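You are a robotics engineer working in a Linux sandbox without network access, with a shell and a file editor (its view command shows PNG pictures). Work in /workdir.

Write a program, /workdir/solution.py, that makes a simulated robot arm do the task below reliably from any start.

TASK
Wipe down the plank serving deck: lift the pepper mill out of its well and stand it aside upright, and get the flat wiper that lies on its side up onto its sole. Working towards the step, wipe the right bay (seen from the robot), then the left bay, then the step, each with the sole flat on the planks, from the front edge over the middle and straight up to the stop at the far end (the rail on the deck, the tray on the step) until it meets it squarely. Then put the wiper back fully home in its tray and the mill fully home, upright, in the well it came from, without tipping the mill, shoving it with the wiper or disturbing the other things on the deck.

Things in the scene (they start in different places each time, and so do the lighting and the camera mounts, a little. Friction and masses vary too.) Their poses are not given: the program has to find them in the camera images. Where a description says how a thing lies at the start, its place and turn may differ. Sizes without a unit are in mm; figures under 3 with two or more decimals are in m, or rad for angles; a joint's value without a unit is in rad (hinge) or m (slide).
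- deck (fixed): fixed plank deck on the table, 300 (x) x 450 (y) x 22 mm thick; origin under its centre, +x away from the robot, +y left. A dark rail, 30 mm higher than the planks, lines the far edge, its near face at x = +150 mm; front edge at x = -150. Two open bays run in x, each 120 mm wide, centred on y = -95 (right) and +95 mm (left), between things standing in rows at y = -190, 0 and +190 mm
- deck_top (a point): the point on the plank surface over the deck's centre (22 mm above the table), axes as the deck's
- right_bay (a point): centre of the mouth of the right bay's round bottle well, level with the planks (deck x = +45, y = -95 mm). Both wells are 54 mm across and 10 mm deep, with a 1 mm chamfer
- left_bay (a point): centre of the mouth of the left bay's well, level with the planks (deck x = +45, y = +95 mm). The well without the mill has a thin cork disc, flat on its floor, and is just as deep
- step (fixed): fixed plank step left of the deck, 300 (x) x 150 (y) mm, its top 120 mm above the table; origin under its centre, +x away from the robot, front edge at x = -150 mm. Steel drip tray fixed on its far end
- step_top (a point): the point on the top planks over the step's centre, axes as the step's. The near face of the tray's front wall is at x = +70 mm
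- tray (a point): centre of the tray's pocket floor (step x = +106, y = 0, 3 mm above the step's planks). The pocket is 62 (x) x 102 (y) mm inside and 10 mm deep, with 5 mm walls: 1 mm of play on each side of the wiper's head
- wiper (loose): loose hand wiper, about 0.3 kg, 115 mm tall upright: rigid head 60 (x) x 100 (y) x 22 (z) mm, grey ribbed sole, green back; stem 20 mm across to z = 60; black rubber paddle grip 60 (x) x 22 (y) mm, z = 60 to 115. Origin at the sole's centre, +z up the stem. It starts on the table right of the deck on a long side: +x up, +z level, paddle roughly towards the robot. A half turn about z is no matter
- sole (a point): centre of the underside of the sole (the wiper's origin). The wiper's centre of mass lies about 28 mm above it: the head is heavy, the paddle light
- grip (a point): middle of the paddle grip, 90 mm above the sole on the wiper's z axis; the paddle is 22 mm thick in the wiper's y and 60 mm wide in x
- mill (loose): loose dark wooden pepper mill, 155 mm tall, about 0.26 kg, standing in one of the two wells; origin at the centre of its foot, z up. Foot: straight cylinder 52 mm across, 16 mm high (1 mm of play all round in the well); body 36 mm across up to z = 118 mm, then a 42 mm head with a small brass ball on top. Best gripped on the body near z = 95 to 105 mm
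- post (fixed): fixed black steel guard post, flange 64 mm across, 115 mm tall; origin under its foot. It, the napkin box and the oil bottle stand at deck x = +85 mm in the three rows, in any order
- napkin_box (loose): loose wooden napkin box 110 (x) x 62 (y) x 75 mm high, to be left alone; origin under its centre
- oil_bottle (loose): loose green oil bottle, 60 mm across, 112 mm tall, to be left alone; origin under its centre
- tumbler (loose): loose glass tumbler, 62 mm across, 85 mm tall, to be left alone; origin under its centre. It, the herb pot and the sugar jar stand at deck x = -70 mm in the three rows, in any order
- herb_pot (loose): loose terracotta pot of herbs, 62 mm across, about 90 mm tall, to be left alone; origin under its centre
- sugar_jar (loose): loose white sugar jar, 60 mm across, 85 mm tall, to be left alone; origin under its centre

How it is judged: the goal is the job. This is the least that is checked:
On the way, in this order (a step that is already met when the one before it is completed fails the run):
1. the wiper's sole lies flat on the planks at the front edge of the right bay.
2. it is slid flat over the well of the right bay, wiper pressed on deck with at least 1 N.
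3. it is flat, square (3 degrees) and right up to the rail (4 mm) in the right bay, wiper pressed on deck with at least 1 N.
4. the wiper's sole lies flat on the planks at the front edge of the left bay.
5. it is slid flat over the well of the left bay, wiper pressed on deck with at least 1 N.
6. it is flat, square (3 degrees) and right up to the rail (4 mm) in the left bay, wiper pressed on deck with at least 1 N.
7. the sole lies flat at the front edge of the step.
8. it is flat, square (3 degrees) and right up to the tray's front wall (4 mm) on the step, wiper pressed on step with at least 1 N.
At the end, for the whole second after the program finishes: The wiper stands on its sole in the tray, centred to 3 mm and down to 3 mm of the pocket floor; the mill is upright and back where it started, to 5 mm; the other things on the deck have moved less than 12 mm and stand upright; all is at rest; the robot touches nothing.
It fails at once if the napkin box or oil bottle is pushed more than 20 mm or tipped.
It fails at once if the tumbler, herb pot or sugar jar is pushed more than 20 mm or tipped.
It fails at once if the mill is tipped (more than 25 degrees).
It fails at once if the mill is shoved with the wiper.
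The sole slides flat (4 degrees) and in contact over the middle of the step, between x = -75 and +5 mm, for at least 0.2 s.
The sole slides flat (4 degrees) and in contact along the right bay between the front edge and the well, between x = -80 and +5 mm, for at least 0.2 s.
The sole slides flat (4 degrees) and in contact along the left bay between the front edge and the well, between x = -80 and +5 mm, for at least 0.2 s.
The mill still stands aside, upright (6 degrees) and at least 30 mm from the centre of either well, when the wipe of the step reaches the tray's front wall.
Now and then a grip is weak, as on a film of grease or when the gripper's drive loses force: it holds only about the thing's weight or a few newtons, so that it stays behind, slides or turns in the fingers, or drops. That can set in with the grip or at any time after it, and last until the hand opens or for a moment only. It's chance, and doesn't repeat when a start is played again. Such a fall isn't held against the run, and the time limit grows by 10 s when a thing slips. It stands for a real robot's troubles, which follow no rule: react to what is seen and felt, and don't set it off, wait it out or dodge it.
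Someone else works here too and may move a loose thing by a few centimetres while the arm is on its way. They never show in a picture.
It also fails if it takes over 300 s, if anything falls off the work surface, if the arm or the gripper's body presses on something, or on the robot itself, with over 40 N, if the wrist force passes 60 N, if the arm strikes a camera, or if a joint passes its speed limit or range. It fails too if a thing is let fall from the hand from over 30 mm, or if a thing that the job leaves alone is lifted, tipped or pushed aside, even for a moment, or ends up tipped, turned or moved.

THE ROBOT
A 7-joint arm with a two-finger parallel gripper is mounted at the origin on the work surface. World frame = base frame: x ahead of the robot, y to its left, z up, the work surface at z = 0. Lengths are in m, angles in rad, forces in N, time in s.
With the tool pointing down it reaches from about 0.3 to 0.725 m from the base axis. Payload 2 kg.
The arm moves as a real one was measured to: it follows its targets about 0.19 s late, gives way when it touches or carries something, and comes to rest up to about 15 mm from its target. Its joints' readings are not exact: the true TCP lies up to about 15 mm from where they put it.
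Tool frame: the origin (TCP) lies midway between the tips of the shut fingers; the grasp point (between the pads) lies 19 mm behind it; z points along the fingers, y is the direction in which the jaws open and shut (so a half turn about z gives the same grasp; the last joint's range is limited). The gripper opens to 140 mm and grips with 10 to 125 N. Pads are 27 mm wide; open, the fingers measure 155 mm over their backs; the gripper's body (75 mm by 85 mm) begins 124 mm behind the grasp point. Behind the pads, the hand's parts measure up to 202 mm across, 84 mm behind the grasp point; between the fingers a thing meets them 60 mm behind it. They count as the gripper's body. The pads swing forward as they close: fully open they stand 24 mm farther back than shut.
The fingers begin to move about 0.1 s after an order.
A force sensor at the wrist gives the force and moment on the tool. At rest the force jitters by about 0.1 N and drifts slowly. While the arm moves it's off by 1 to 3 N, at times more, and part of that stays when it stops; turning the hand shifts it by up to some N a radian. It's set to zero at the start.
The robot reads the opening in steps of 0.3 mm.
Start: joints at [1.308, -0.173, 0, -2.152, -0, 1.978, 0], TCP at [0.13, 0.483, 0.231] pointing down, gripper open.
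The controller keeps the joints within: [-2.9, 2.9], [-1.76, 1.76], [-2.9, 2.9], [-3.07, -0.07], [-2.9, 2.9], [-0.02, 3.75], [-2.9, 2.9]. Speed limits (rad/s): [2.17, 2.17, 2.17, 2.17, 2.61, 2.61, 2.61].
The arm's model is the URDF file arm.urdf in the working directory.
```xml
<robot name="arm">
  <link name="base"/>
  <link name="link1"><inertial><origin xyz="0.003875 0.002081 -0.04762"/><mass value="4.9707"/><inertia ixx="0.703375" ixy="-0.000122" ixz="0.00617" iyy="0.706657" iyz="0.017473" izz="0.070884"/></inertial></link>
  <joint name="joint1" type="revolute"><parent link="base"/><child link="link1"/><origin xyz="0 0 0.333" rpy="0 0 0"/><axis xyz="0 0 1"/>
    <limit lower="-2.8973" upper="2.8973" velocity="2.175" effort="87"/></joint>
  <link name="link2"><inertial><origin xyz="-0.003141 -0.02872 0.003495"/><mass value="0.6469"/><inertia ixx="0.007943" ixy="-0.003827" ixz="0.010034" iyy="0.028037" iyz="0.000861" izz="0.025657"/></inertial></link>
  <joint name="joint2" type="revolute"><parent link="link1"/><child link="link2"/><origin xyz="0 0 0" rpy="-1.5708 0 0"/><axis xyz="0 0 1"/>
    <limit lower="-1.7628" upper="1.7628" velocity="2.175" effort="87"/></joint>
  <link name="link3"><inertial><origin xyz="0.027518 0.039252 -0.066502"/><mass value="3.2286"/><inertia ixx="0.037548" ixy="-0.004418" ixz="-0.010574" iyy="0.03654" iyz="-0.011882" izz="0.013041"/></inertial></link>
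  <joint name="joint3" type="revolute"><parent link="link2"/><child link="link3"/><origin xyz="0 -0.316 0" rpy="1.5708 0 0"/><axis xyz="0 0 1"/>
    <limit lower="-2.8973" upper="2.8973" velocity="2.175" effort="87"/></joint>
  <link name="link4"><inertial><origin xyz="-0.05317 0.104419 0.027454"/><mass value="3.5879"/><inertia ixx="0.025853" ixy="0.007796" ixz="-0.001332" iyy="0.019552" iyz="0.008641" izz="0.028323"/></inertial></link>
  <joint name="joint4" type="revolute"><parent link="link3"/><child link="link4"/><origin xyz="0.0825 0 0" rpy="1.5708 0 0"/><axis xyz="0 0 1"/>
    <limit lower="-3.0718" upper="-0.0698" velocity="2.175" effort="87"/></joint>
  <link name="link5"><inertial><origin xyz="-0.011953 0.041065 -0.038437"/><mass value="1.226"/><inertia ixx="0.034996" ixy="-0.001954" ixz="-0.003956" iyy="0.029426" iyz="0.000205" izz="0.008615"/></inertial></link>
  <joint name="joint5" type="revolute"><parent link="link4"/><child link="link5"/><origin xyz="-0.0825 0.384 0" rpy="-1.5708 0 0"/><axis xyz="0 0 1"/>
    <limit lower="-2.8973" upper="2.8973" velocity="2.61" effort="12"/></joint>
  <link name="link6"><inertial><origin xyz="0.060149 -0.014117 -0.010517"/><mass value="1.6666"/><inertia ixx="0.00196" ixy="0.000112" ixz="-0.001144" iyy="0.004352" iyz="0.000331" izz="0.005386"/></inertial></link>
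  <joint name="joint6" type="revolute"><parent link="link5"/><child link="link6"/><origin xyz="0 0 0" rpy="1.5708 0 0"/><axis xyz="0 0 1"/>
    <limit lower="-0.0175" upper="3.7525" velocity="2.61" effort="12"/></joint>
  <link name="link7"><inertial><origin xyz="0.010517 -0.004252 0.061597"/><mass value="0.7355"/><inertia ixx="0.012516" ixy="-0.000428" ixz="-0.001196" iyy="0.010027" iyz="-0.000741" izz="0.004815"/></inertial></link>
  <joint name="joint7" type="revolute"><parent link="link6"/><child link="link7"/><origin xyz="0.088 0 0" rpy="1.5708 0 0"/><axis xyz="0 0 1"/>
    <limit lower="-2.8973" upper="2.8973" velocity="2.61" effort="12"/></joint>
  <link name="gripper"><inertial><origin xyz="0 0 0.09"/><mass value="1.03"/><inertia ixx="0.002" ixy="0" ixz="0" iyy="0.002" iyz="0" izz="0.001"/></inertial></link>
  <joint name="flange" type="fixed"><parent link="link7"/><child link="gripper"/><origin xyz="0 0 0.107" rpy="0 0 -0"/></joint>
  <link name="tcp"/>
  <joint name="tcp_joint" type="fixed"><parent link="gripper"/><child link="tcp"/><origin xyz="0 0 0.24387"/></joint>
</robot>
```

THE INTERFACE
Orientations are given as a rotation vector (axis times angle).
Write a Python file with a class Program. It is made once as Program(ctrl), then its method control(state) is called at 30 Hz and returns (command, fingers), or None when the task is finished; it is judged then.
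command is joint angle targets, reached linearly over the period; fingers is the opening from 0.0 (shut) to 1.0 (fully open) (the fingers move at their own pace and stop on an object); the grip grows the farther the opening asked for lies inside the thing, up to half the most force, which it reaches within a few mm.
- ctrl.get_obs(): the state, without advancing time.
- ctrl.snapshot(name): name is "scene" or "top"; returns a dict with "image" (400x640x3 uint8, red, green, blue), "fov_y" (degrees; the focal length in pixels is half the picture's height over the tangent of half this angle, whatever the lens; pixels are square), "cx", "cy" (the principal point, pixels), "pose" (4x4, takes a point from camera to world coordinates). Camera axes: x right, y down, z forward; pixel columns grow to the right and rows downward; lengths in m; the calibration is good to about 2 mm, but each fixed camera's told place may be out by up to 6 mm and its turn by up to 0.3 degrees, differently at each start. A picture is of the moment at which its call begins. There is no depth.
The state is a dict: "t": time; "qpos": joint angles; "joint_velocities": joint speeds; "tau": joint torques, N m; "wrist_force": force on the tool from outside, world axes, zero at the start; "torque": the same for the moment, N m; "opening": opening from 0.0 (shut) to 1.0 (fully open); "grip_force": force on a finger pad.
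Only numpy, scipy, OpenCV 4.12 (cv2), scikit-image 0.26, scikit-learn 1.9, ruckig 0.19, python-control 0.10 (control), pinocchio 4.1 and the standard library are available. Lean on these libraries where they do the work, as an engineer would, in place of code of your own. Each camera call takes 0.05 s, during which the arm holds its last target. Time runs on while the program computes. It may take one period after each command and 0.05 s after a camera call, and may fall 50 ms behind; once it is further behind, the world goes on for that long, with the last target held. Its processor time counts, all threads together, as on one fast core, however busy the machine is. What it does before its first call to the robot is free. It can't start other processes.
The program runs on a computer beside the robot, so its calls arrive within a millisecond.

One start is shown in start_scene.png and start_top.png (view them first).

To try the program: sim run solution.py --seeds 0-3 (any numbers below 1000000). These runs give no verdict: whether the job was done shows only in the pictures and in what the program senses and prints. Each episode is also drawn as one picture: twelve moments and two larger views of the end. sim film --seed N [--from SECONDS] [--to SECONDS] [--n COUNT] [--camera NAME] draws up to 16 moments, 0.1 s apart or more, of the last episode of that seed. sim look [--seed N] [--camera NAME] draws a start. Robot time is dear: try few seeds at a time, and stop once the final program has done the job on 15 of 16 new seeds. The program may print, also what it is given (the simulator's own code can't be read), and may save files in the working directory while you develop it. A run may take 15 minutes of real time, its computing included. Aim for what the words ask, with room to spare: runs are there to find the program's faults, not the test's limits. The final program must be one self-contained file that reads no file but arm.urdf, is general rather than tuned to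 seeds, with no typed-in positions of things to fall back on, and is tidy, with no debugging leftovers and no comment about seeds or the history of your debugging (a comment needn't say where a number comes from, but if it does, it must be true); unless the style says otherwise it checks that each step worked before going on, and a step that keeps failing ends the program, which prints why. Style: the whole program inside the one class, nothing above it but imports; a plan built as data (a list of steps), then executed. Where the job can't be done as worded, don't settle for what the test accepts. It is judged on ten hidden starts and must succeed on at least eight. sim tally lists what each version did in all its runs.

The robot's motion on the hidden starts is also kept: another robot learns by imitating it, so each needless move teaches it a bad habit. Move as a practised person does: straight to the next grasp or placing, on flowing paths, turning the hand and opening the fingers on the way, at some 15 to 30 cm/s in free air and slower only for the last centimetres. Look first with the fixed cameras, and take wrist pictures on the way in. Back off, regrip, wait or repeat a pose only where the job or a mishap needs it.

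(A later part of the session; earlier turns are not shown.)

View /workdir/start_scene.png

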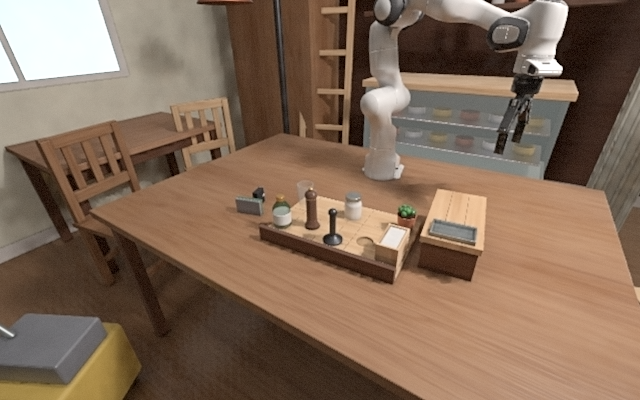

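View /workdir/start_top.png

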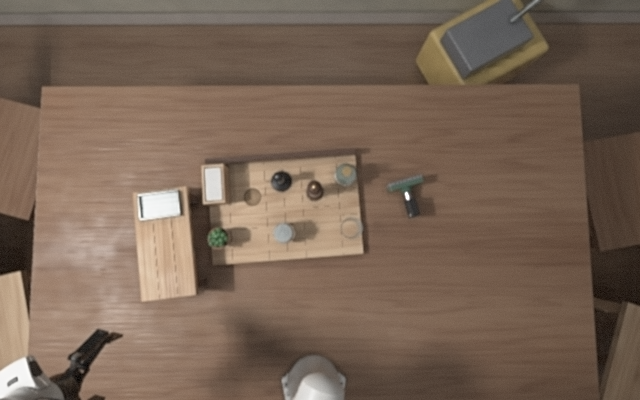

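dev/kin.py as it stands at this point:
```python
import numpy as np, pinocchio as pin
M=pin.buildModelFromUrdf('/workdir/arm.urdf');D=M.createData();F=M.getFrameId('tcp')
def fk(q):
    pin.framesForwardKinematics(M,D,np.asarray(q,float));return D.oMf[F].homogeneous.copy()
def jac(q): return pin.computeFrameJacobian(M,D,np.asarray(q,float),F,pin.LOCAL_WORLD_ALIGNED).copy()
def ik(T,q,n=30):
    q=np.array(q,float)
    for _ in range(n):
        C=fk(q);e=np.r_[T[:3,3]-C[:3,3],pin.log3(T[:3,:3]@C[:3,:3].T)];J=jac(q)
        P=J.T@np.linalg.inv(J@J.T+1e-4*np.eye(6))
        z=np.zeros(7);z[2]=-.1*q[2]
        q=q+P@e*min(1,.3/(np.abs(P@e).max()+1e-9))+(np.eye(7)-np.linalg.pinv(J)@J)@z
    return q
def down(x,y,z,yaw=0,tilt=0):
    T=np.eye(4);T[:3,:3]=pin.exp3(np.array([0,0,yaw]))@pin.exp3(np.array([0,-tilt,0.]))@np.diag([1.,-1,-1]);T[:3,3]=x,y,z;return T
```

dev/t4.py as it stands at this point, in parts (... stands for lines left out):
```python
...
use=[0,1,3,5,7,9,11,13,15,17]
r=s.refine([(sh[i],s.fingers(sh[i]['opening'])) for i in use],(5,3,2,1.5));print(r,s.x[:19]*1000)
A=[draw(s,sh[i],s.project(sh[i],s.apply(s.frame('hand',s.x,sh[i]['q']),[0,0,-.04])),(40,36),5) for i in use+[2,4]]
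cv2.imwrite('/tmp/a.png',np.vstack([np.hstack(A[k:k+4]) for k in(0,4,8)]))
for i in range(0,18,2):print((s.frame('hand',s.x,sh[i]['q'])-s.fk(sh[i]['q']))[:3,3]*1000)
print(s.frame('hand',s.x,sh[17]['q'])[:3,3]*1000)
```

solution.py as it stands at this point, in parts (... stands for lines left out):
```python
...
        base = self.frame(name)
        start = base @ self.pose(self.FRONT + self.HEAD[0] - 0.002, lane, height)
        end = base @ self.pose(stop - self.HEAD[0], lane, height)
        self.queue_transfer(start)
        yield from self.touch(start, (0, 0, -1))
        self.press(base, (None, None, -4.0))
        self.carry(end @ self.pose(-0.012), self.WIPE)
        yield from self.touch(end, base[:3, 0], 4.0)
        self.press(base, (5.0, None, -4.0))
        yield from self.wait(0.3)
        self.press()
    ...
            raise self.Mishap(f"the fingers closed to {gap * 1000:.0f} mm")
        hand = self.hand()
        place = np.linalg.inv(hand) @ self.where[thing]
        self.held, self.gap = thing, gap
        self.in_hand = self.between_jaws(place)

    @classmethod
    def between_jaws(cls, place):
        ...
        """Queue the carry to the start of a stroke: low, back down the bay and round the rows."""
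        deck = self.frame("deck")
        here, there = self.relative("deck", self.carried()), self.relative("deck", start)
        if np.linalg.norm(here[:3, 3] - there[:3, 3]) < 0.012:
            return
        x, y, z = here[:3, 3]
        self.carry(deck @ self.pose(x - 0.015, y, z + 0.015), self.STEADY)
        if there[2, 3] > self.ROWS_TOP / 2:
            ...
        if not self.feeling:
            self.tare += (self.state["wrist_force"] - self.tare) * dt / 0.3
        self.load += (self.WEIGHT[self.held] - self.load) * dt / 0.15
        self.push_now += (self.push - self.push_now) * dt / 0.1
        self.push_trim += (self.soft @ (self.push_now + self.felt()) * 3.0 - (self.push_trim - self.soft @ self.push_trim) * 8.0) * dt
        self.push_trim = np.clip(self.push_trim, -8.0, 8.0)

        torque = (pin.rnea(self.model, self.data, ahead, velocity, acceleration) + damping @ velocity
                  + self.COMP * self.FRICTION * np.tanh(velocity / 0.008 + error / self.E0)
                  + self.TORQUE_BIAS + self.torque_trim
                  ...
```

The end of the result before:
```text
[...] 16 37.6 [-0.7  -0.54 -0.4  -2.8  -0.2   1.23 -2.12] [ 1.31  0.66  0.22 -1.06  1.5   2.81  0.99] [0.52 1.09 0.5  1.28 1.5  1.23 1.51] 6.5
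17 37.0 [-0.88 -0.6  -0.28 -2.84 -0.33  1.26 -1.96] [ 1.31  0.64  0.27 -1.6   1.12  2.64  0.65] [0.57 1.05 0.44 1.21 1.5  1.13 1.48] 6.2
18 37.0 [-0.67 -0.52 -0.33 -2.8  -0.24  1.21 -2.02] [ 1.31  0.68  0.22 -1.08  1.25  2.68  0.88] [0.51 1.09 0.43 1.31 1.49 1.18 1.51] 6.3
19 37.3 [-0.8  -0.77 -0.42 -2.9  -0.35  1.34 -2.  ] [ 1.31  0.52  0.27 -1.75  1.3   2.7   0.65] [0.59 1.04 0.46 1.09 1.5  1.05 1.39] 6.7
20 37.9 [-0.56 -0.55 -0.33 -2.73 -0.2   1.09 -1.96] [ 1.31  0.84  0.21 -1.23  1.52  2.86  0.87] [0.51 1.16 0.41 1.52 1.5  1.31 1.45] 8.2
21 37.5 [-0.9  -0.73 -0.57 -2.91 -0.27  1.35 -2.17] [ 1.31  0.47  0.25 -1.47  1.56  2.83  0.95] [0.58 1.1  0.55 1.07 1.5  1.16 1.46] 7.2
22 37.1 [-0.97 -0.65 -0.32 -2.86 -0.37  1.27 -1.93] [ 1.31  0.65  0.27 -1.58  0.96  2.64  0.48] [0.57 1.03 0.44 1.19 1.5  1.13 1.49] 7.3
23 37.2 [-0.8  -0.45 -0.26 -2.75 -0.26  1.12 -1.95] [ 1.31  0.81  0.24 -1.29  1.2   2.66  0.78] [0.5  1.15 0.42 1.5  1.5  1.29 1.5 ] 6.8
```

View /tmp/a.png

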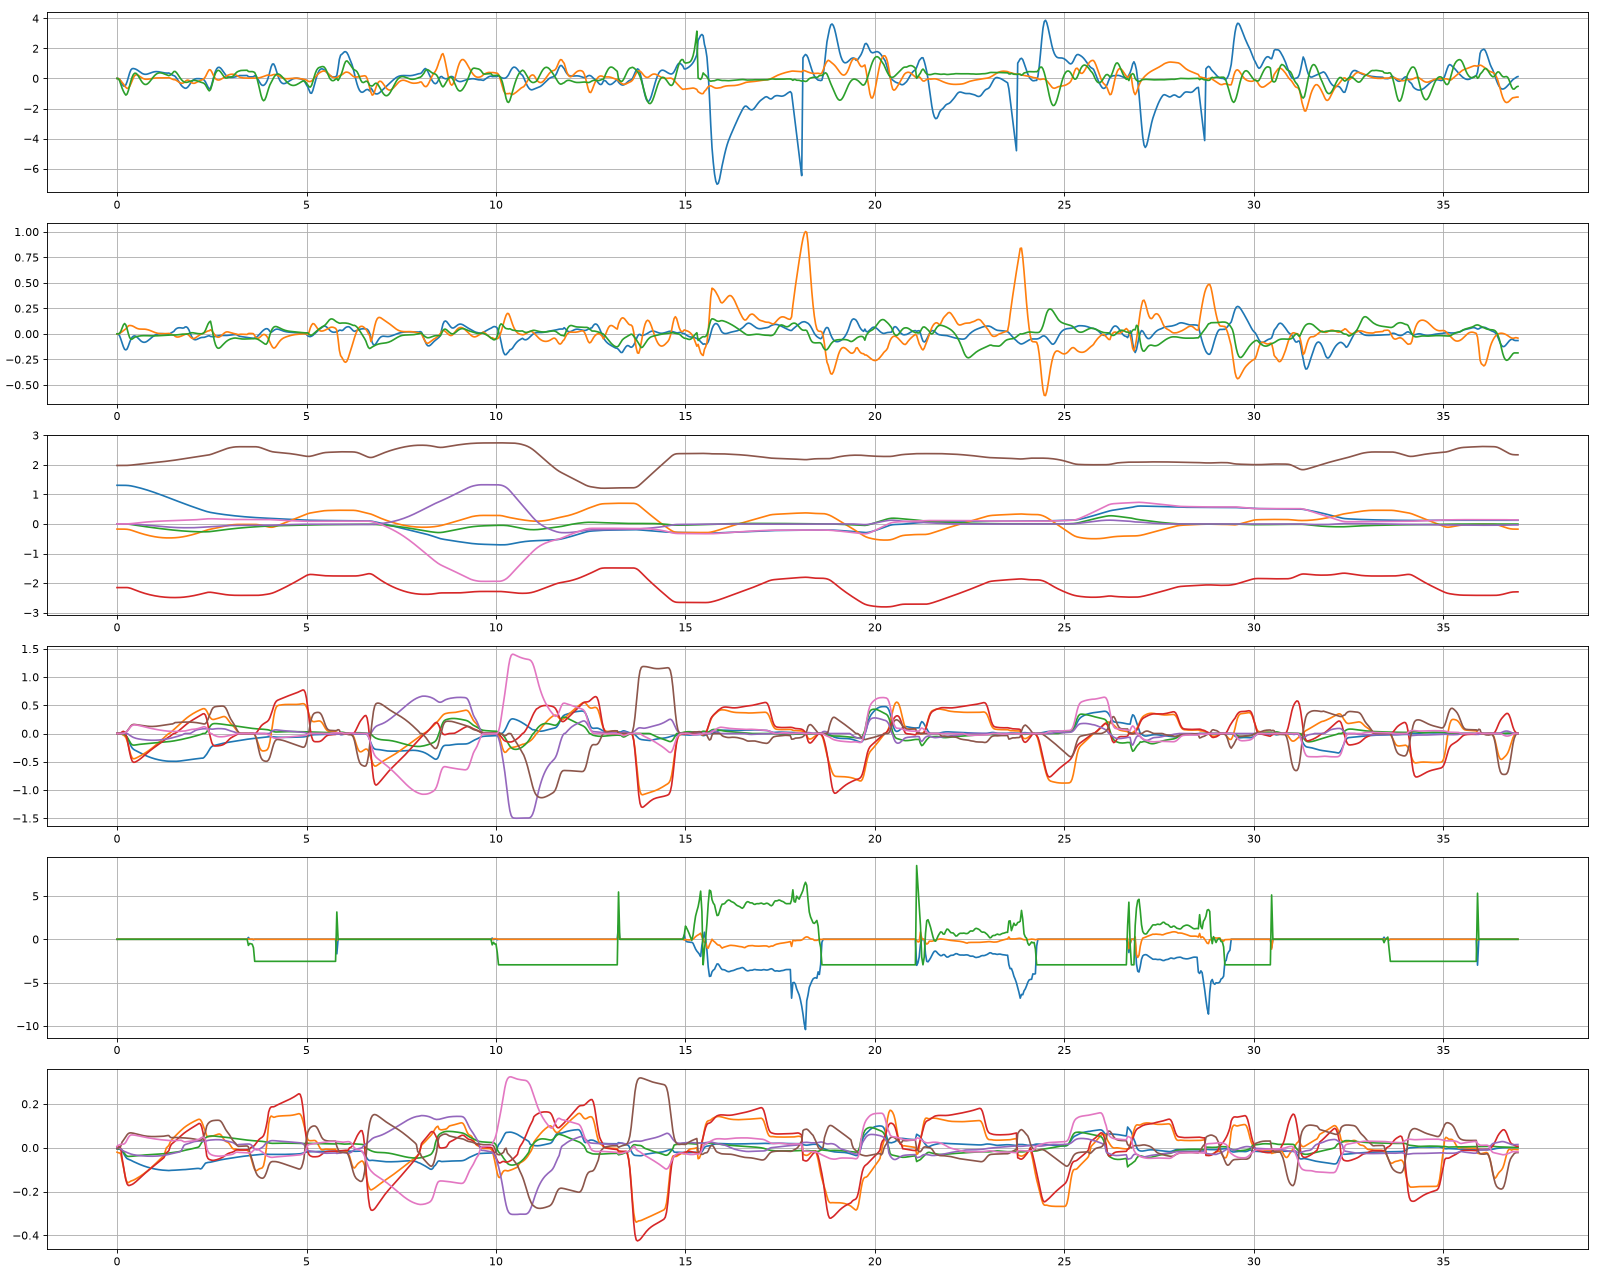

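```bash
cd /workdir; python - <<'E'
t=open('solution.py').read()
t=t.replace("""        self.held, self.gap = thing, gap
""","""        self.held, self.gap = thing, gap
        self.tare[2] -= self.WEIGHT[thing]
""")
t=t.replace("""        self.queue_transfer(start)
        yield from self.touch(start, (0, 0, -1))
""","""        if np.linalg.norm((self.carried() - start)[:3, 3]) > 0.006:
            self.queue_transfer(start)
            yield from self.touch(start, (0, 0, -1))
""")
t=t.replace("""        if np.linalg.norm(here[:3, 3] - there[:3, 3]) < 0.012:
            return
""","")
t=t.replace("""        self.push_now += (self.push - self.push_now) * dt / 0.1
        self.push_trim += (self.soft @ (self.push_now + self.felt()) * 3.0 - (self.push_trim - self.soft @ self.push_trim) * 8.0) * dt
""","""        self.push_now += (self.push - self.push_now) * dt / 0.1
        drag = np.clip(-0.8 * self.felt(), -4.0, 4.0) * self.soft.any()
        self.push_trim += (self.soft @ (self.push_now + self.felt()) * 3.0
                           + (np.eye(3) - self.soft) @ (drag - self.push_trim) * 7.0) * dt
""").replace("(None, None, -4.0)","(None, None, -5.0)").replace("(5.0, None, -4.0)","(5.5, None, -5.0)")
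open('solution.py','w').write(t)
E
cat > dev/tail.py <<'E'


import pickle as _pk, time as _tm
_Base = Program
class Program(_Base):
    def __init__(s, ctrl):
        s.rec=[];s.pics=[];s.ev=[];s.stepname=''
        super().__init__(ctrl)
    def plan(s):
        def wrap(w,a):
            def f(*args):
                s.stepname=w;s.ev.append((s.now,w));yield from a(*args)
            return f
        return [(w,t,wrap(w,a),g) for w,t,a,g in super().plan()]
    def log(s,w,**k):
        print(f'  {s.now:.2f} {w}',{a:(np.round(np.asarray(b,float)*1000,1).tolist()) for a,b in k.items()})
    def shoot(s,name):
        st=s.ctrl.get_obs();r=super().shoot(name)
        s.pics.append(dict(st=st,shot={k:r[k] for k in('image','pose','fov_y','cx','cy')},name=name,est=s.estimate.copy(),cov=s.covariance.copy(),anchor=dict(s.anchor),held=s.held,in_hand=None if s.in_hand is None else s.in_hand.copy(),where={k:v.copy() for k,v in s.where.items()},step=s.stepname));return r
    def grip(s,thing):
        yield from super().grip(thing);s.log('grip '+thing,gap=s.gap,pos=s.in_hand[:3,3],off=(s.hand()-s.forward(s.state['qpos']))[:3,3])
    def control(s,st):
        c=_tm.process_time()
        try: r=super().control(st)
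        except Exception:
            import traceback;traceback.print_exc();r=None
        c=_tm.process_time()-c
        if r is None:
            _pk.dump(dict(rec=s.rec,pics=s.pics,ev=s.ev,anchor=s.anchor,est=s.estimate),open(f"dev/logs/r{s.frame('deck')[0,3]*1e3:.0f}_{s.frame('deck')[1,3]*1e3:.0f}.pkl",'wb'));print(f"log r{s.frame('deck')[0,3]*1e3:.0f}_{s.frame('deck')[1,3]*1e3:.0f}")
        else: s.rec.append(dict(st=s.state,cmd=r[0],f=r[1],ref=s.reference(s.now),felt=s.felt(),car=s.carried() if s.held else None,cpu=c,trim=s.torque_trim.copy(),hand=s.hand(),soft=s.soft.any()))
        return r
E
cat > dev/go.sh <<'E'
cd /workdir; mkdir -p dev/logs; cat solution.py dev/tail.py $2 > dev/devrun.py; sim run dev/devrun.py --seeds $1
E
cat > dev/extra.py <<'E'

_B2=Program
class Program(_B2):
    last=0
    def wait(s,seconds=0.):
        if s.now-s.last>.9 and not s.feeling and s.now>5:
            s.last=s.now;s.shoot('scene');s.shoot('top')
        yield from super().wait(seconds)
E
cat > dev/plot.py <<'E'
import sys,pickle,numpy as np,pinocchio as pin,matplotlib;matplotlib.use('Agg');import matplotlib.pyplot as plt
sys.path.insert(0,'/workdir/dev');from kin import fk
d=pickle.load(open(f'/workdir/dev/logs/{sys.argv[1]}.pkl','rb'));R=d['rec']
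if len(sys.argv)>2:R=[r for r in R if float(sys.argv[2])<=r['st']['t']<=float(sys.argv[3])]
t=np.array([r['st']['t'] for r in R]);A=np.array([fk(r['st']['qpos']) for r in R]);B=np.array([fk(r['ref']) for r in R])
g=lambda k:np.array([r['st'][k] for r in R])
H=np.array([r['hand'][:3,3] for r in R])
P=[('err mm',(A-B)[:,:3,3]*1000),('rot deg',np.degrees([pin.log3(a[:3,:3]@b[:3,:3].T) for a,b in zip(A,B)])),('force',g('wrist_force')),('torque',g('torque')),('open mm/grip',np.c_[g('opening')*140,g('grip_force')]),('speed',np.linalg.norm(np.gradient(H,t,axis=0),axis=1)),('car z',[r['car'][2,3]*1000 if r['car'] is not None else np.nan for r in R]),('trim',[r['trim'] for r in R])]
fig,ax=plt.subplots(len(P),1,figsize=(22,18),sharex=True)
for a,(n,c) in zip(ax,P):
    a.plot(t,c);a.grid();a.set_ylabel(n)
    for e in d['ev']:
        if t[0]<=e[0]<=t[-1]:a.axvline(e[0],c='k',lw=.5)
plt.tight_layout();plt.savefig('/tmp/a.png',dpi=80)
print('cpu',np.sort([r['cpu'] for r in R])[::-1][:6].round(3))
E
time bash dev/go.sh 0 dev/extra.py; python dev/plot.py $(ls -t dev/logs|head -1|sed s/.pkl//)
```

View /tmp/a.png

```text
seed 0: ran (40.93 s, 0.34 s of it while the program computed)
  peaks (forces smoothed over 0.04 s; joint_speed as a share of its limit): {'wrist_N': 8.09, 'joint_speed': 0.8}
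  printed:
      3.76 grip mill {'gap': 34.8, 'pos': [-19.8, 0.0, 96.0], 'off': [-5.4, 2.4, -5.1]}
      6.19 touch {'short': 1.3}
      10.39 grip wiper {'gap': 20.8, 'pos': [68.3, -0.0, 49.8], 'off': [-0.1, 6.6, -4.7]}
      13.82 touch {'short': -1.5}
      15.76 grip wiper {'gap': 20.8, 'pos': [1.2, 0.0, 83.8], 'off': [-4.7, 3.6, -4.3]}
      18.23 touch {'short': 2.6}
      21.19 touch {'short': 0.3}
      23.86 touch {'short': -0.7}
      26.73 touch {'short': 0.2}
      28.82 touch {'short': -2.0}
      30.49 rim {'height': 11.1, 'off': [-2.9, -4.4]}
      31.29 in {'height': 6.4, 'off': [0.9, -0.1]}
      31.99 home {'height': 1.0, 'off': [-0.2, -0.8]}
      35.16 grip mill {'gap': 34.8, 'pos': [-19.2, -0.0, 96.0], 'off': [-5.1, 3.4, -6.8]}
      37.49 rim {'height': 9.1, 'off': [-0.5, 0.9]}
    39.5 s, put the mill in its well: it sticks on the rim
    39.5 s, put the mill in its well: no recovery
    39.5 s, put the mill in its well: no recovery
    39.5 s, put the mill in its well: no recovery
    Stopped: could not put the mill in its well.
    log r509_-51
seed 0 drawn, picture: /workdir/pics/film_26_0.png
1 run
cpu [0.265 0.034 0.022 0.021 0.02  0.02 ]

real	0m42.869s
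user	0m0.036s
sys	0m0.006s
```

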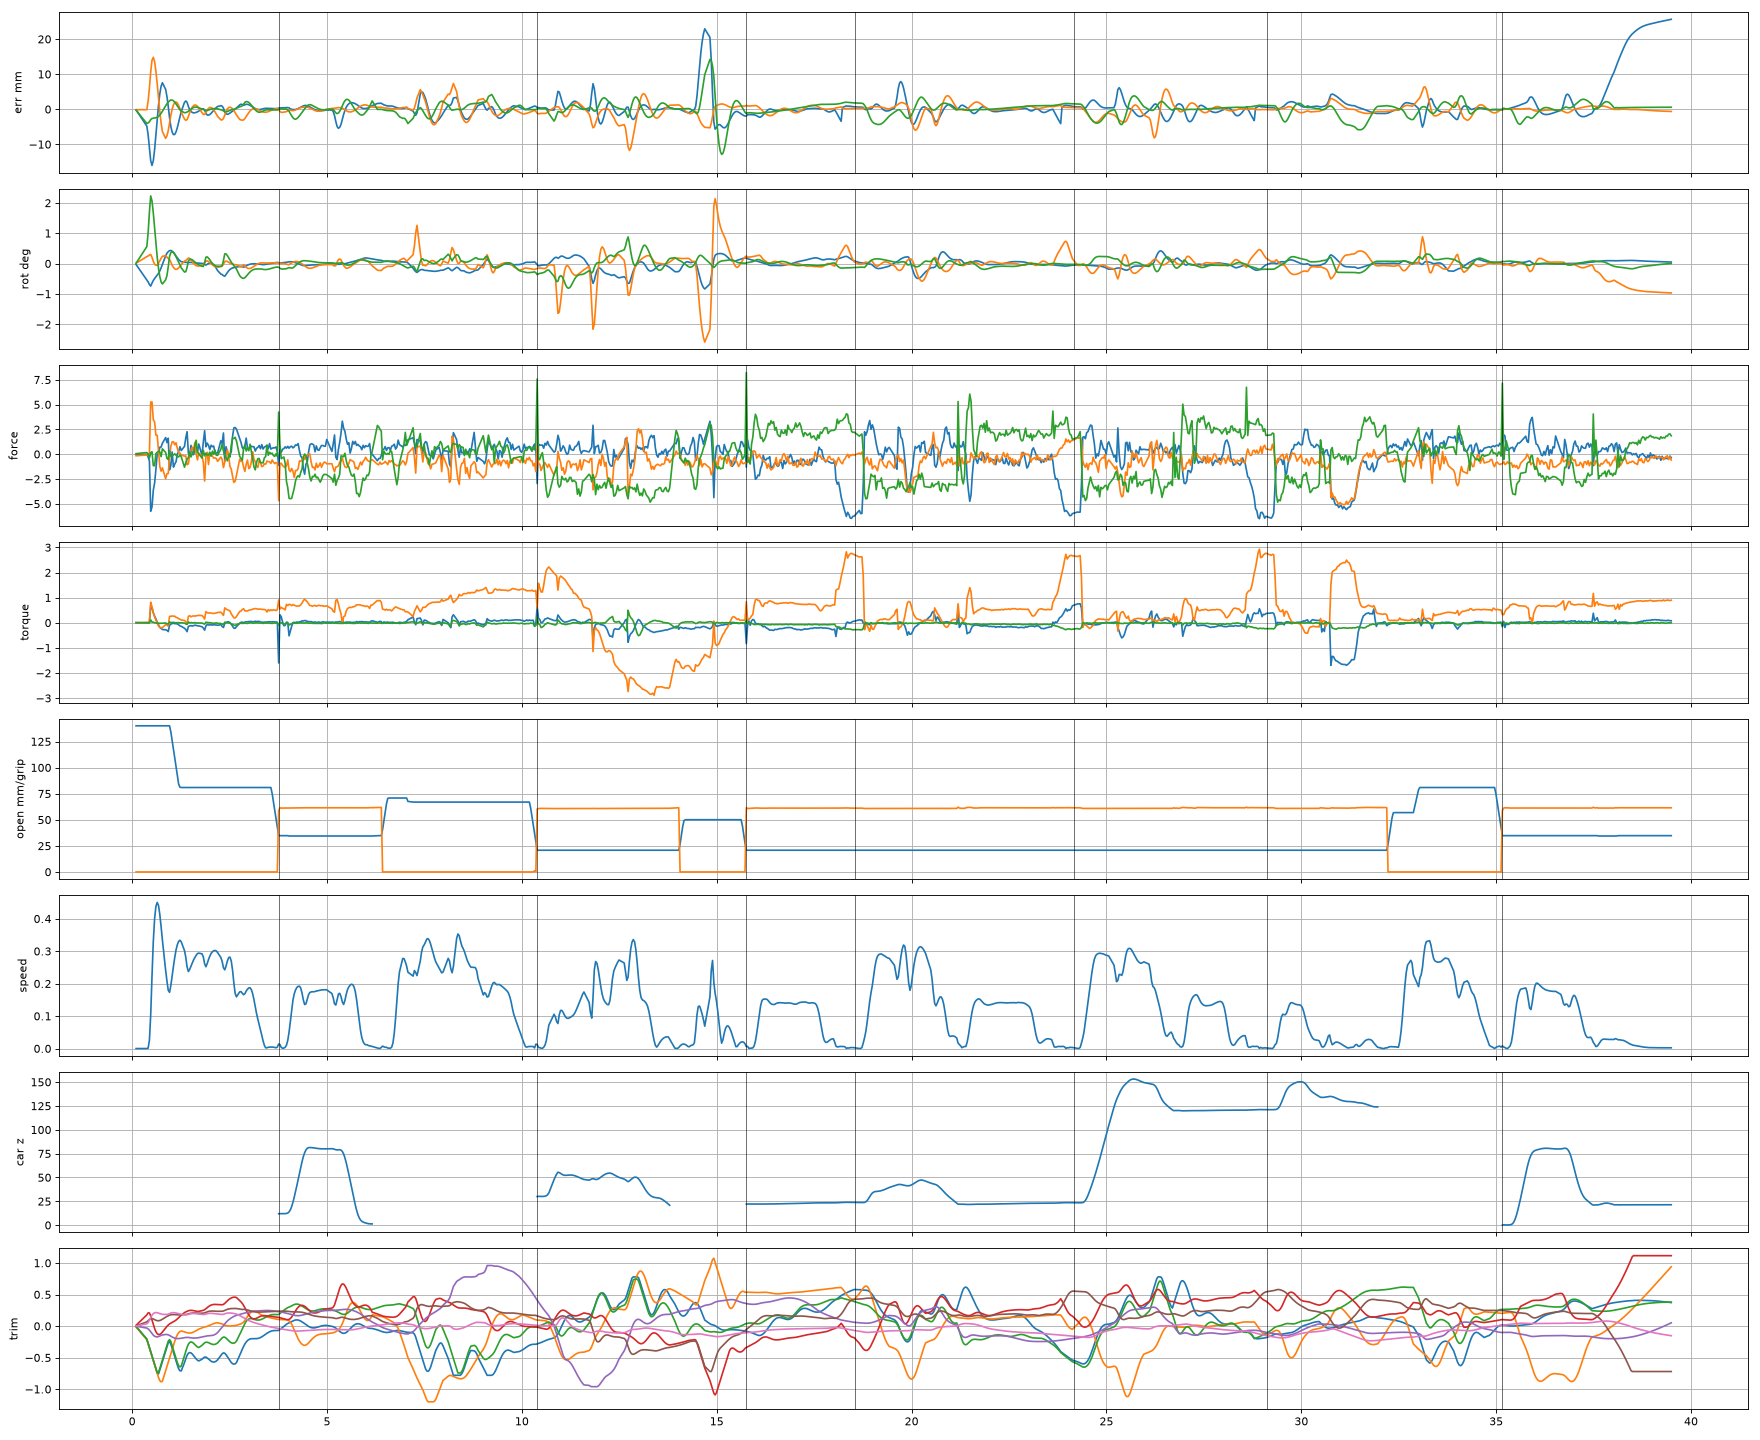

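View /workdir/pics/film_26_0.png

```bash
cd /workdir; python - <<'E'
import pickle,numpy as np
np.set_printoptions(precision=2,suppress=True,linewidth=220)
d=pickle.load(open('dev/logs/r509_-51.pkl','rb'))
for r in d['rec']:
    t=r['st']['t']
    if 14<t<15.4: print(f'{t:.3f}',r['cmd'],r['st']['joint_velocities'],(r['ref']-r['st']['qpos'])*100)
for r in d['rec']:
    t=r['st']['t']
    if 3.5<t<4.2 or 37.1<t<38.1: print(f'{t:.3f}',r['st']['wrist_force'],r['st']['torque'],r['hand'][:3,3]*1000,None if r['car'] is None else r['car'][:3,3]*1000,round(r['st']['opening']*140,1))
E
sim film --seed 0 --from 35 --to 39.5 --n 8
```

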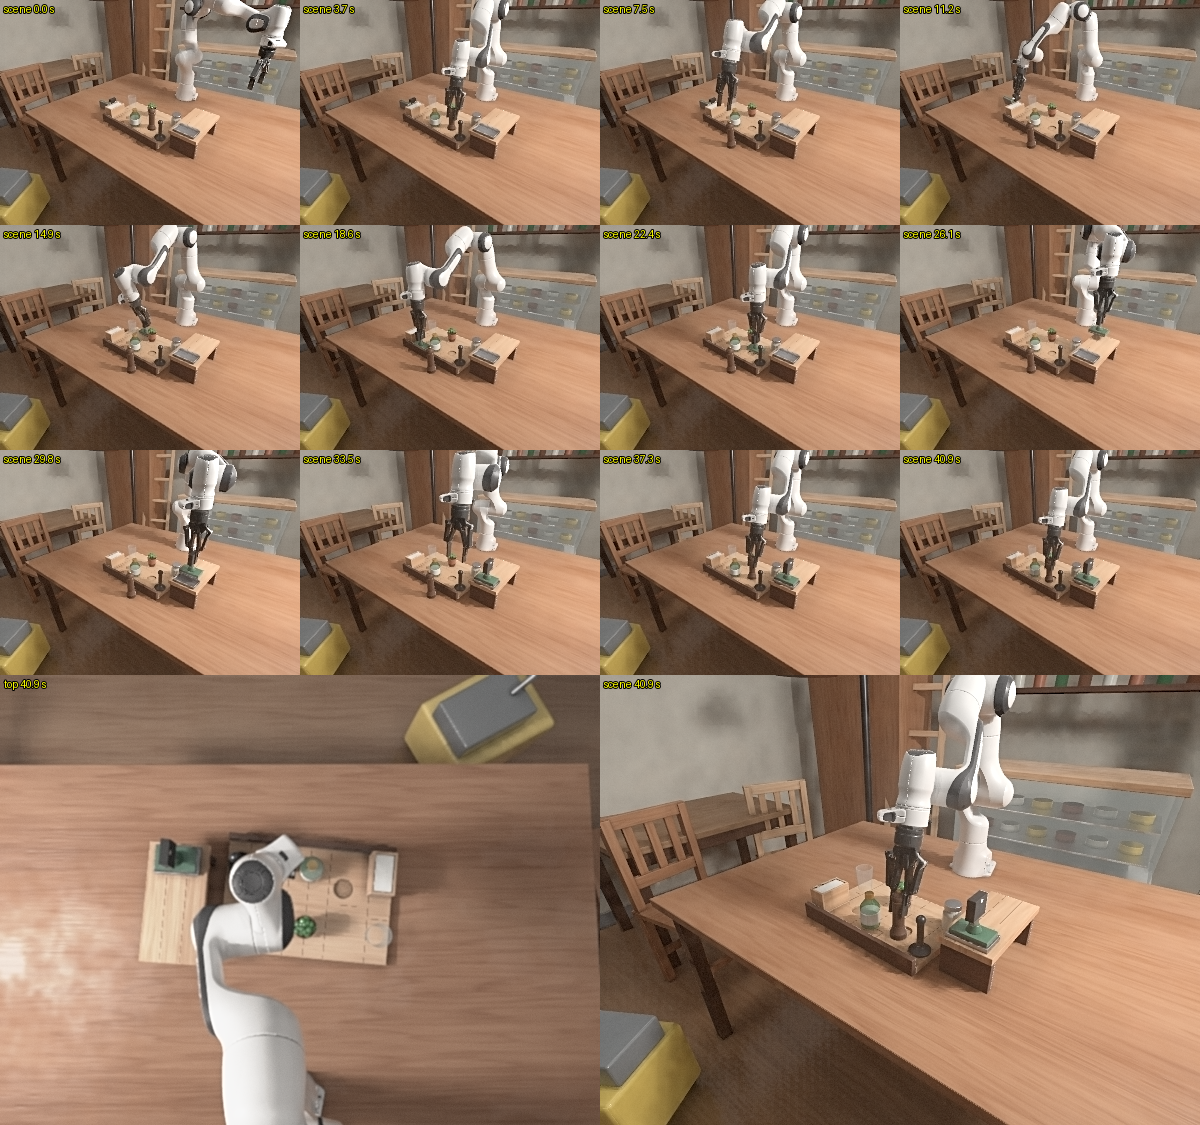

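```text
14.025 [-0.24  0.7  -0.   -1.48 -0.11  1.22 -0.13] [ 0.   -0.   -0.02 -0.    0.02 -0.   -0.  ] [-0.01 -0.15 -0.53 -0.11  0.35  0.24 -0.68]
14.058 [-0.24  0.7  -0.   -1.48 -0.11  1.22 -0.13] [ 0.   -0.   -0.04 -0.    0.02 -0.01 -0.05] [-0.01 -0.15 -0.44 -0.11  0.29  0.24 -0.57]
14.092 [-0.24  0.7  -0.   -1.48 -0.11  1.22 -0.13] [ 0.   -0.   -0.05  0.    0.03 -0.01 -0.06] [-0.01 -0.15 -0.32 -0.11  0.21  0.24 -0.39]
14.125 [-0.24  0.7  -0.   -1.48 -0.11  1.22 -0.13] [ 0.    0.   -0.05 -0.    0.02 -0.01 -0.06] [ 0.01 -0.15 -0.19 -0.11  0.15  0.24 -0.21]
14.158 [-0.24  0.7  -0.   -1.49 -0.11  1.22 -0.13] [ 0.01 -0.   -0.05  0.    0.02  0.   -0.05] [ 0.03 -0.15 -0.06 -0.11  0.09  0.25 -0.04]
14.192 [-0.24  0.68 -0.   -1.51 -0.11  1.24 -0.12] [ 0.01  0.   -0.05 -0.    0.02  0.01 -0.04] [ 0.06 -0.15  0.04 -0.11  0.05  0.25  0.09]
14.225 [-0.24  0.64 -0.   -1.55 -0.11  1.25 -0.12] [ 0.01  0.   -0.04  0.    0.01  0.   -0.03] [ 0.09 -0.15  0.12 -0.11  0.02  0.26  0.17]
14.258 [-0.25  0.57  0.01 -1.62 -0.11  1.29 -0.11] [ 0.01 -0.   -0.03  0.    0.01  0.   -0.  ] [ 0.12 -0.15  0.16 -0.11  0.01  0.26  0.2 ]
14.292 [-0.27  0.5   0.02 -1.71 -0.1   1.34 -0.1 ] [ 0.01 -0.01 -0.01 -0.01  0.01  0.02 -0.  ] [ 0.15 -0.15  0.17 -0.13  0.01  0.25  0.18]
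14.325 [-0.27  0.43  0.03 -1.8  -0.1   1.4  -0.1 ] [ 0.   -0.06 -0.   -0.08  0.01  0.1   0.  ] [ 0.18 -0.17  0.14 -0.16  0.02  0.2   0.16]
14.358 [-0.27  0.38  0.03 -1.87 -0.1   1.46 -0.1 ] [ 0.   -0.2  -0.   -0.25  0.02  0.24  0.  ] [ 0.19 -0.19  0.1  -0.18  0.02  0.13  0.14]
14.392 [-0.28  0.35  0.03 -1.92 -0.1   1.51 -0.1 ] [-0.01 -0.4   0.   -0.5   0.04  0.45 -0.  ] [ 0.15 -0.23  0.08 -0.2   0.01  0.09  0.14]
14.425 [-0.28  0.33  0.03 -1.95 -0.1   1.56 -0.11] [-0.01 -0.65  0.   -0.79  0.05  0.7  -0.  ] [ 0.07 -0.29  0.09 -0.22 -0.    0.07  0.16]
14.458 [-0.28  0.31  0.02 -1.98 -0.1   1.6  -0.12] [-0.02 -0.86  0.   -0.96  0.05  1.01 -0.  ] [-0.05 -0.38  0.12 -0.4   0.01 -0.03  0.17]
14.492 [-0.28  0.28  0.02 -2.02 -0.09  1.63 -0.13] [-0.03 -1.01  0.   -1.02  0.05  1.19  0.  ] [-0.2  -0.54  0.17 -0.97  0.08 -0.27  0.18]
14.525 [-0.29  0.24  0.02 -2.06 -0.09  1.67 -0.13] [-0.04 -1.1  -0.   -1.05  0.06  1.25  0.  ] [-0.34 -0.66  0.22 -1.79  0.14 -0.51  0.17]
14.558 [-0.29  0.21  0.02 -2.1  -0.09  1.7  -0.13] [-0.05 -1.14  0.   -1.08  0.07  1.21  0.  ] [-0.46 -0.67  0.26 -2.65  0.17 -0.62  0.13]
14.592 [-0.29  0.18  0.02 -2.14 -0.08  1.74 -0.14] [-0.06 -1.15  0.   -1.11  0.08  1.17  0.  ] [-0.56 -0.59  0.28 -3.39  0.18 -0.59  0.06]
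14.625 [-0.29  0.15  0.01 -2.18 -0.08  1.78 -0.14] [-0.07 -1.16  0.   -1.14  0.09  1.14 -0.01] [-0.62 -0.42  0.29 -3.97  0.16 -0.46 -0.03]
14.658 [-0.29  0.11  0.01 -2.22 -0.07  1.82 -0.15] [-0.08 -1.15  0.   -1.16  0.09  1.12 -0.03] [-0.63 -0.22  0.29 -4.41  0.14 -0.27 -0.1 ]
14.692 [-0.29  0.08  0.01 -2.26 -0.07  1.85 -0.15] [-0.09 -1.14 -0.   -1.19  0.09  1.11 -0.05] [-0.61 -0.03  0.27 -4.72  0.11 -0.02 -0.14]
14.825 [-0.3  -0.05  0.   -2.4  -0.06  2.01 -0.17] [-0.1  -1.01 -0.02 -1.29  0.09  0.93 -0.1 ] [-0.28  0.4   0.13 -4.59  0.01  1.05 -0.05]
14.858 [-0.3  -0.08  0.   -2.44 -0.05  2.05 -0.18] [-0.08 -0.91 -0.02 -1.32  0.07  0.64 -0.09] [-0.21  0.17  0.1  -4.25  0.05  2.33 -0.04]
14.892 [-0.31 -0.11 -0.   -2.47 -0.05  2.1  -0.19] [-0.07 -0.78 -0.02 -1.27  0.05  0.53 -0.06] [-0.19 -0.42  0.06 -3.91  0.17  4.28 -0.13]
14.925 [-0.31 -0.15 -0.   -2.5  -0.04  2.15 -0.19] [-0.06 -0.77 -0.04 -1.35  0.09  1.12 -0.1 ] [-0.2  -1.24  0.02 -3.58  0.31  5.64 -0.26]
14.958 [-0.31 -0.18 -0.01 -2.54 -0.03  2.18 -0.2 ] [-0.06 -0.83 -0.05 -1.41  0.12  1.65 -0.13] [-0.23 -1.93  0.03 -2.85  0.29  4.67 -0.28]
14.992 [-0.31 -0.22 -0.01 -2.57 -0.03  2.22 -0.21] [-0.06 -0.87 -0.06 -1.39  0.13  1.66 -0.15] [-0.25 -2.45  0.06 -2.09  0.25  3.05 -0.25]
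15.025 [-0.31 -0.25 -0.01 -2.6  -0.02  2.25 -0.22] [-0.06 -0.91 -0.07 -1.38  0.14  1.61 -0.17] [-0.26 -2.78  0.1  -1.32  0.2   1.48 -0.2 ]
15.058 [-0.32 -0.28 -0.02 -2.63 -0.02  2.28 -0.23] [-0.06 -0.96 -0.07 -1.36  0.14  1.5  -0.18] [-0.26 -2.93  0.13 -0.58  0.15  0.17 -0.14]
15.092 [-0.32 -0.31 -0.02 -2.66 -0.01  2.31 -0.23] [-0.06 -0.99 -0.08 -1.31  0.14  1.38 -0.19] [-0.24 -2.93  0.17  0.03  0.12 -0.75 -0.07]
15.125 [-0.32 -0.34 -0.02 -2.69 -0.    2.35 -0.24] [-0.06 -1.03 -0.08 -1.24  0.15  1.27 -0.2 ] [-0.21 -2.77  0.19  0.5   0.11 -1.27 -0.  ]
15.158 [-0.32 -0.37 -0.03 -2.72  0.    2.38 -0.25] [-0.06 -1.05 -0.08 -1.19  0.15  1.17 -0.22] [-0.18 -2.48  0.2   0.78  0.1  -1.44  0.06]
15.192 [-0.32 -0.38 -0.03 -2.74  0.01  2.42 -0.26] [-0.06 -1.06 -0.09 -1.13  0.16  1.11 -0.23] [-0.14 -2.1   0.21  0.89  0.1  -1.33  0.12]
15.225 [-0.32 -0.38 -0.03 -2.75  0.02  2.44 -0.27] [-0.05 -1.07 -0.09 -1.1   0.17  1.08 -0.24] [-0.11 -1.65  0.21  0.89  0.08 -1.07  0.19]
15.258 [-0.32 -0.35 -0.03 -2.73  0.02  2.45 -0.27] [-0.04 -1.06 -0.1  -1.07  0.19  1.07 -0.25] [-0.08 -1.16  0.2   0.8   0.07 -0.73  0.24]
15.292 [-0.32 -0.32 -0.03 -2.7   0.02  2.45 -0.27] [-0.04 -1.02 -0.1  -1.04  0.2   1.06 -0.26] [-0.06 -0.7   0.18  0.64  0.05 -0.35  0.28]
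15.325 [-0.32 -0.29 -0.03 -2.68  0.02  2.44 -0.27] [-0.03 -0.95 -0.1  -0.97  0.2   1.01 -0.26] [-0.04 -0.28  0.16  0.48  0.03 -0.01  0.3 ]
15.358 [-0.32 -0.28 -0.03 -2.67  0.02  2.43 -0.27] [-0.02 -0.82 -0.09 -0.85  0.18  0.9  -0.23] [-0.04  0.09  0.13  0.31  0.01  0.28  0.3 ]
15.392 [-0.33 -0.29 -0.01 -2.67  0.02  2.42 -0.27] [-0.02 -0.63 -0.07 -0.66  0.16  0.7  -0.19] [-0.03  0.38  0.11  0.18 -0.03  0.51  0.3 ]
3.525 [ 1.07 -0.77  0.2 ] [ 0.04  0.47 -0.02] [563.59  40.94 109.85] None 80.9
3.558 [ 0.51 -0.93  0.05] [ 0.03  0.52 -0.02] [563.59  41.1  109.85] None 80.9
3.592 [ 0.59 -0.58  0.1 ] [ 0.04  0.49 -0.02] [563.57  41.25 109.83] None 75.1
3.625 [ 0.65 -0.8  -0.15] [ 0.04  0.52 -0.01] [563.55  41.41 109.83] None 66.9
3.658 [ 0.63 -0.95 -0.22] [ 0.03  0.51 -0.  ] [563.54  41.54 109.82] None 58.5
3.692 [ 0.73 -0.84  0.04] [ 0.04  0.49 -0.01] [563.53  41.63 109.81] None 50.4
3.725 [ 0.24 -0.9  -0.22] [ 0.02  0.53 -0.01] [563.52  41.7  109.8 ] None 41.9
3.758 [-1.14 -4.68  4.25] [-1.6   0.91 -0.1 ] [563.67  41.41 109.98] [563.35  41.48  12.  ] 34.8
3.792 [ 0.47 -0.92  0.97] [0.32 0.55 0.01] [563.74  40.82 110.07] [563.44  40.88  12.09] 34.8
3.825 [ 0.19 -0.92 -0.45] [ 0.24  0.61 -0.01] [563.75  40.59 110.06] [563.44  40.65  12.08] 34.8
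3.858 [ 0.5  -1.15 -0.36] [ 0.04  0.58 -0.03] [563.75  40.6  110.05] [563.44  40.67  12.08] 34.8
3.892 [ 0.56 -1.27 -0.28] [-0.12  0.56 -0.04] [563.74  40.66 110.05] [563.43  40.75  12.07] 34.8
3.925 [ 0.74 -1.34 -0.91] [-0.1   0.51 -0.05] [563.76  40.69 110.09] [563.45  40.79  12.11] 34.8
3.958 [ 0.6  -1.18 -2.74] [ 0.02  0.73 -0.02] [563.8   40.79 110.25] [563.52  40.9   12.27] 34.8
3.992 [ 0.79 -0.57 -3.37] [ 0.01  0.69 -0.02] [563.83  40.98 110.7 ] [563.58  41.11  12.72] 34.8
4.025 [ 0.6  -1.57 -4.44] [-0.52  0.74 -0.09] [563.78  41.21 111.88] [563.53  41.34  13.9 ] 34.4
4.058 [ 0.75 -1.76 -4.49] [-0.33  0.72 -0.06] [563.53  41.18 114.03] [563.22  41.32  16.05] 34.4
4.092 [ 0.8  -1.44 -4.46] [-0.14  0.68 -0.04] [563.44  41.09 117.45] [563.09  41.23  19.48] 34.4
4.125 [ 0.64 -1.72 -3.95] [ 0.01  0.72 -0.02] [563.44  41.06 122.02] [563.07  41.2   24.04] 34.4
4.158 [ 0.74 -2.35 -3.42] [ 0.02  0.7  -0.02] [563.45  41.13 127.39] [563.04  41.25  29.41] 34.4
4.192 [ 0.93 -1.64 -2.67] [ 0.01  0.68 -0.02] [563.53  41.27 133.26] [563.09  41.37  35.28] 34.4
37.125 [ 0.22 -1.13 -2.76] [ 0.07  0.73 -0.02] [561.69  41.73 138.86] [561.93  41.74  40.98] 34.8
37.158 [ 0.35 -0.82 -2.97] [ 0.02  0.73 -0.01] [561.41  41.81 134.98] [561.68  41.82  37.11] 34.8
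37.192 [ 0.84 -0.98 -3.25] [0.07 0.72 0.  ] [561.25  41.9  131.67] [561.53  41.91  33.8 ] 34.8
37.225 [ 0.68 -1.35 -3.18] [ 0.01  0.74 -0.01] [561.19  41.97 128.99] [561.48  41.99  31.11] 34.8
37.258 [ 0.59 -0.79 -2.54] [ 0.05  0.74 -0.02] [561.19  42.05 126.9 ] [561.47  42.08  29.02] 34.8
37.292 [ 0.6  -0.76 -2.84] [ 0.06  0.72 -0.01] [561.26  42.13 125.31] [561.52  42.17  27.44] 34.8
37.325 [ 1.02 -1.05 -2.28] [ 0.03  0.7  -0.01] [561.4   42.2  124.07] [561.63  42.25  26.19] 34.8
37.358 [ 1.11 -0.65 -1.91] [ 0.05  0.67 -0.02] [561.6   42.27 122.96] [561.81  42.33  25.09] 34.8
37.392 [ 0.7  -1.16 -2.21] [ 0.04  0.66 -0.02] [561.78  42.33 121.86] [561.97  42.4   23.98] 34.8
37.425 [ 1.03 -0.8  -2.09] [0.04 0.66 0.  ] [561.95  42.39 120.72] [562.11  42.46  22.84] 34.8
37.458 [ 0.76 -1.02 -2.04] [ 0.03  0.66 -0.  ] [562.11  42.43 119.55] [562.23  42.51  21.68] 34.8
37.492 [-1.16 -0.88  4.05] [0.38 1.17 0.  ] [562.67  42.36 118.93] [562.9   42.45  21.06] 34.8
37.525 [ 0.47 -1.08 -0.31] [ 0.07  0.66 -0.01] [563.27  42.29 119.05] [563.67  42.4   21.18] 34.8
37.558 [-0.04 -0.63  1.42] [0.14 0.8  0.  ] [563.55  42.24 119.01] [564.03  42.35  21.13] 34.8
37.592 [-0.14 -0.84 -0.27] [ 0.2   0.84 -0.01] [563.68  42.23 119.08] [564.19  42.35  21.2 ] 34.8
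37.625 [ 0.26 -1.09 -2.49] [ 0.03  0.71 -0.02] [563.94  42.24 119.28] [564.5   42.37  21.41] 34.4
37.658 [ 0.24 -1.21 -2.18] [ 0.03  0.75 -0.02] [564.36  42.26 119.56] [564.97  42.4   21.68] 34.4
37.692 [ 0.35 -0.93 -2.18] [ 0.04  0.72 -0.  ] [564.99  42.29 119.93] [565.69  42.43  22.06] 34.4
37.725 [ 0.64 -1.   -1.93] [ 0.04  0.72 -0.03] [565.79  42.32 120.33] [566.59  42.47  22.46] 34.4
37.758 [ 0.56 -0.86 -1.95] [0.04 0.7  0.  ] [566.7   42.33 120.68] [567.59  42.49  22.81] 34.4
37.792 [ 0.48 -0.67 -1.71] [ 0.05  0.69 -0.02] [567.65  42.28 120.92] [568.62  42.44  23.05] 34.4
37.825 [ 0.64 -0.53 -2.26] [ 0.05  0.69 -0.01] [568.59  42.19 121.01] [569.62  42.36  23.14] 34.4
37.858 [ 0.26 -0.87 -1.79] [ 0.04  0.67 -0.02] [569.52  42.08 120.96] [570.58  42.25  23.09] 34.4
37.892 [ 0.79 -0.81 -1.61] [ 0.02  0.67 -0.02] [570.43  41.93 120.78] [571.51  42.1   22.91] 34.4
37.925 [ 0.84 -1.18 -2.03] [ 0.03  0.68 -0.02] [571.31  41.77 120.49] [572.38  41.94  22.62] 34.4
37.958 [ 1.06 -0.98 -1.94] [ 0.03  0.67 -0.01] [572.16  41.65 120.12] [573.2   41.82  22.25] 34.4
37.992 [ 0.88 -0.68 -2.19] [ 0.04  0.68 -0.02] [572.98  41.54 119.69] [574.    41.7   21.82] 34.4
38.025 [ 0.26 -0.6  -1.9 ] [ 0.04  0.69 -0.02] [573.77  41.47 119.24] [574.75  41.63  21.37] 34.4
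38.058 [ 1.02 -0.21 -2.03] [ 0.11  0.54 -0.02] [574.77  41.45 119.2 ] [575.8   41.61  21.33] 34.4
38.092 [ 1.13 -0.88 -1.47] [0.01 0.59 0.01] [575.82  41.46 119.28] [576.91  41.63  21.41] 34.4
picture: /workdir/pics/part_0_0.png
```

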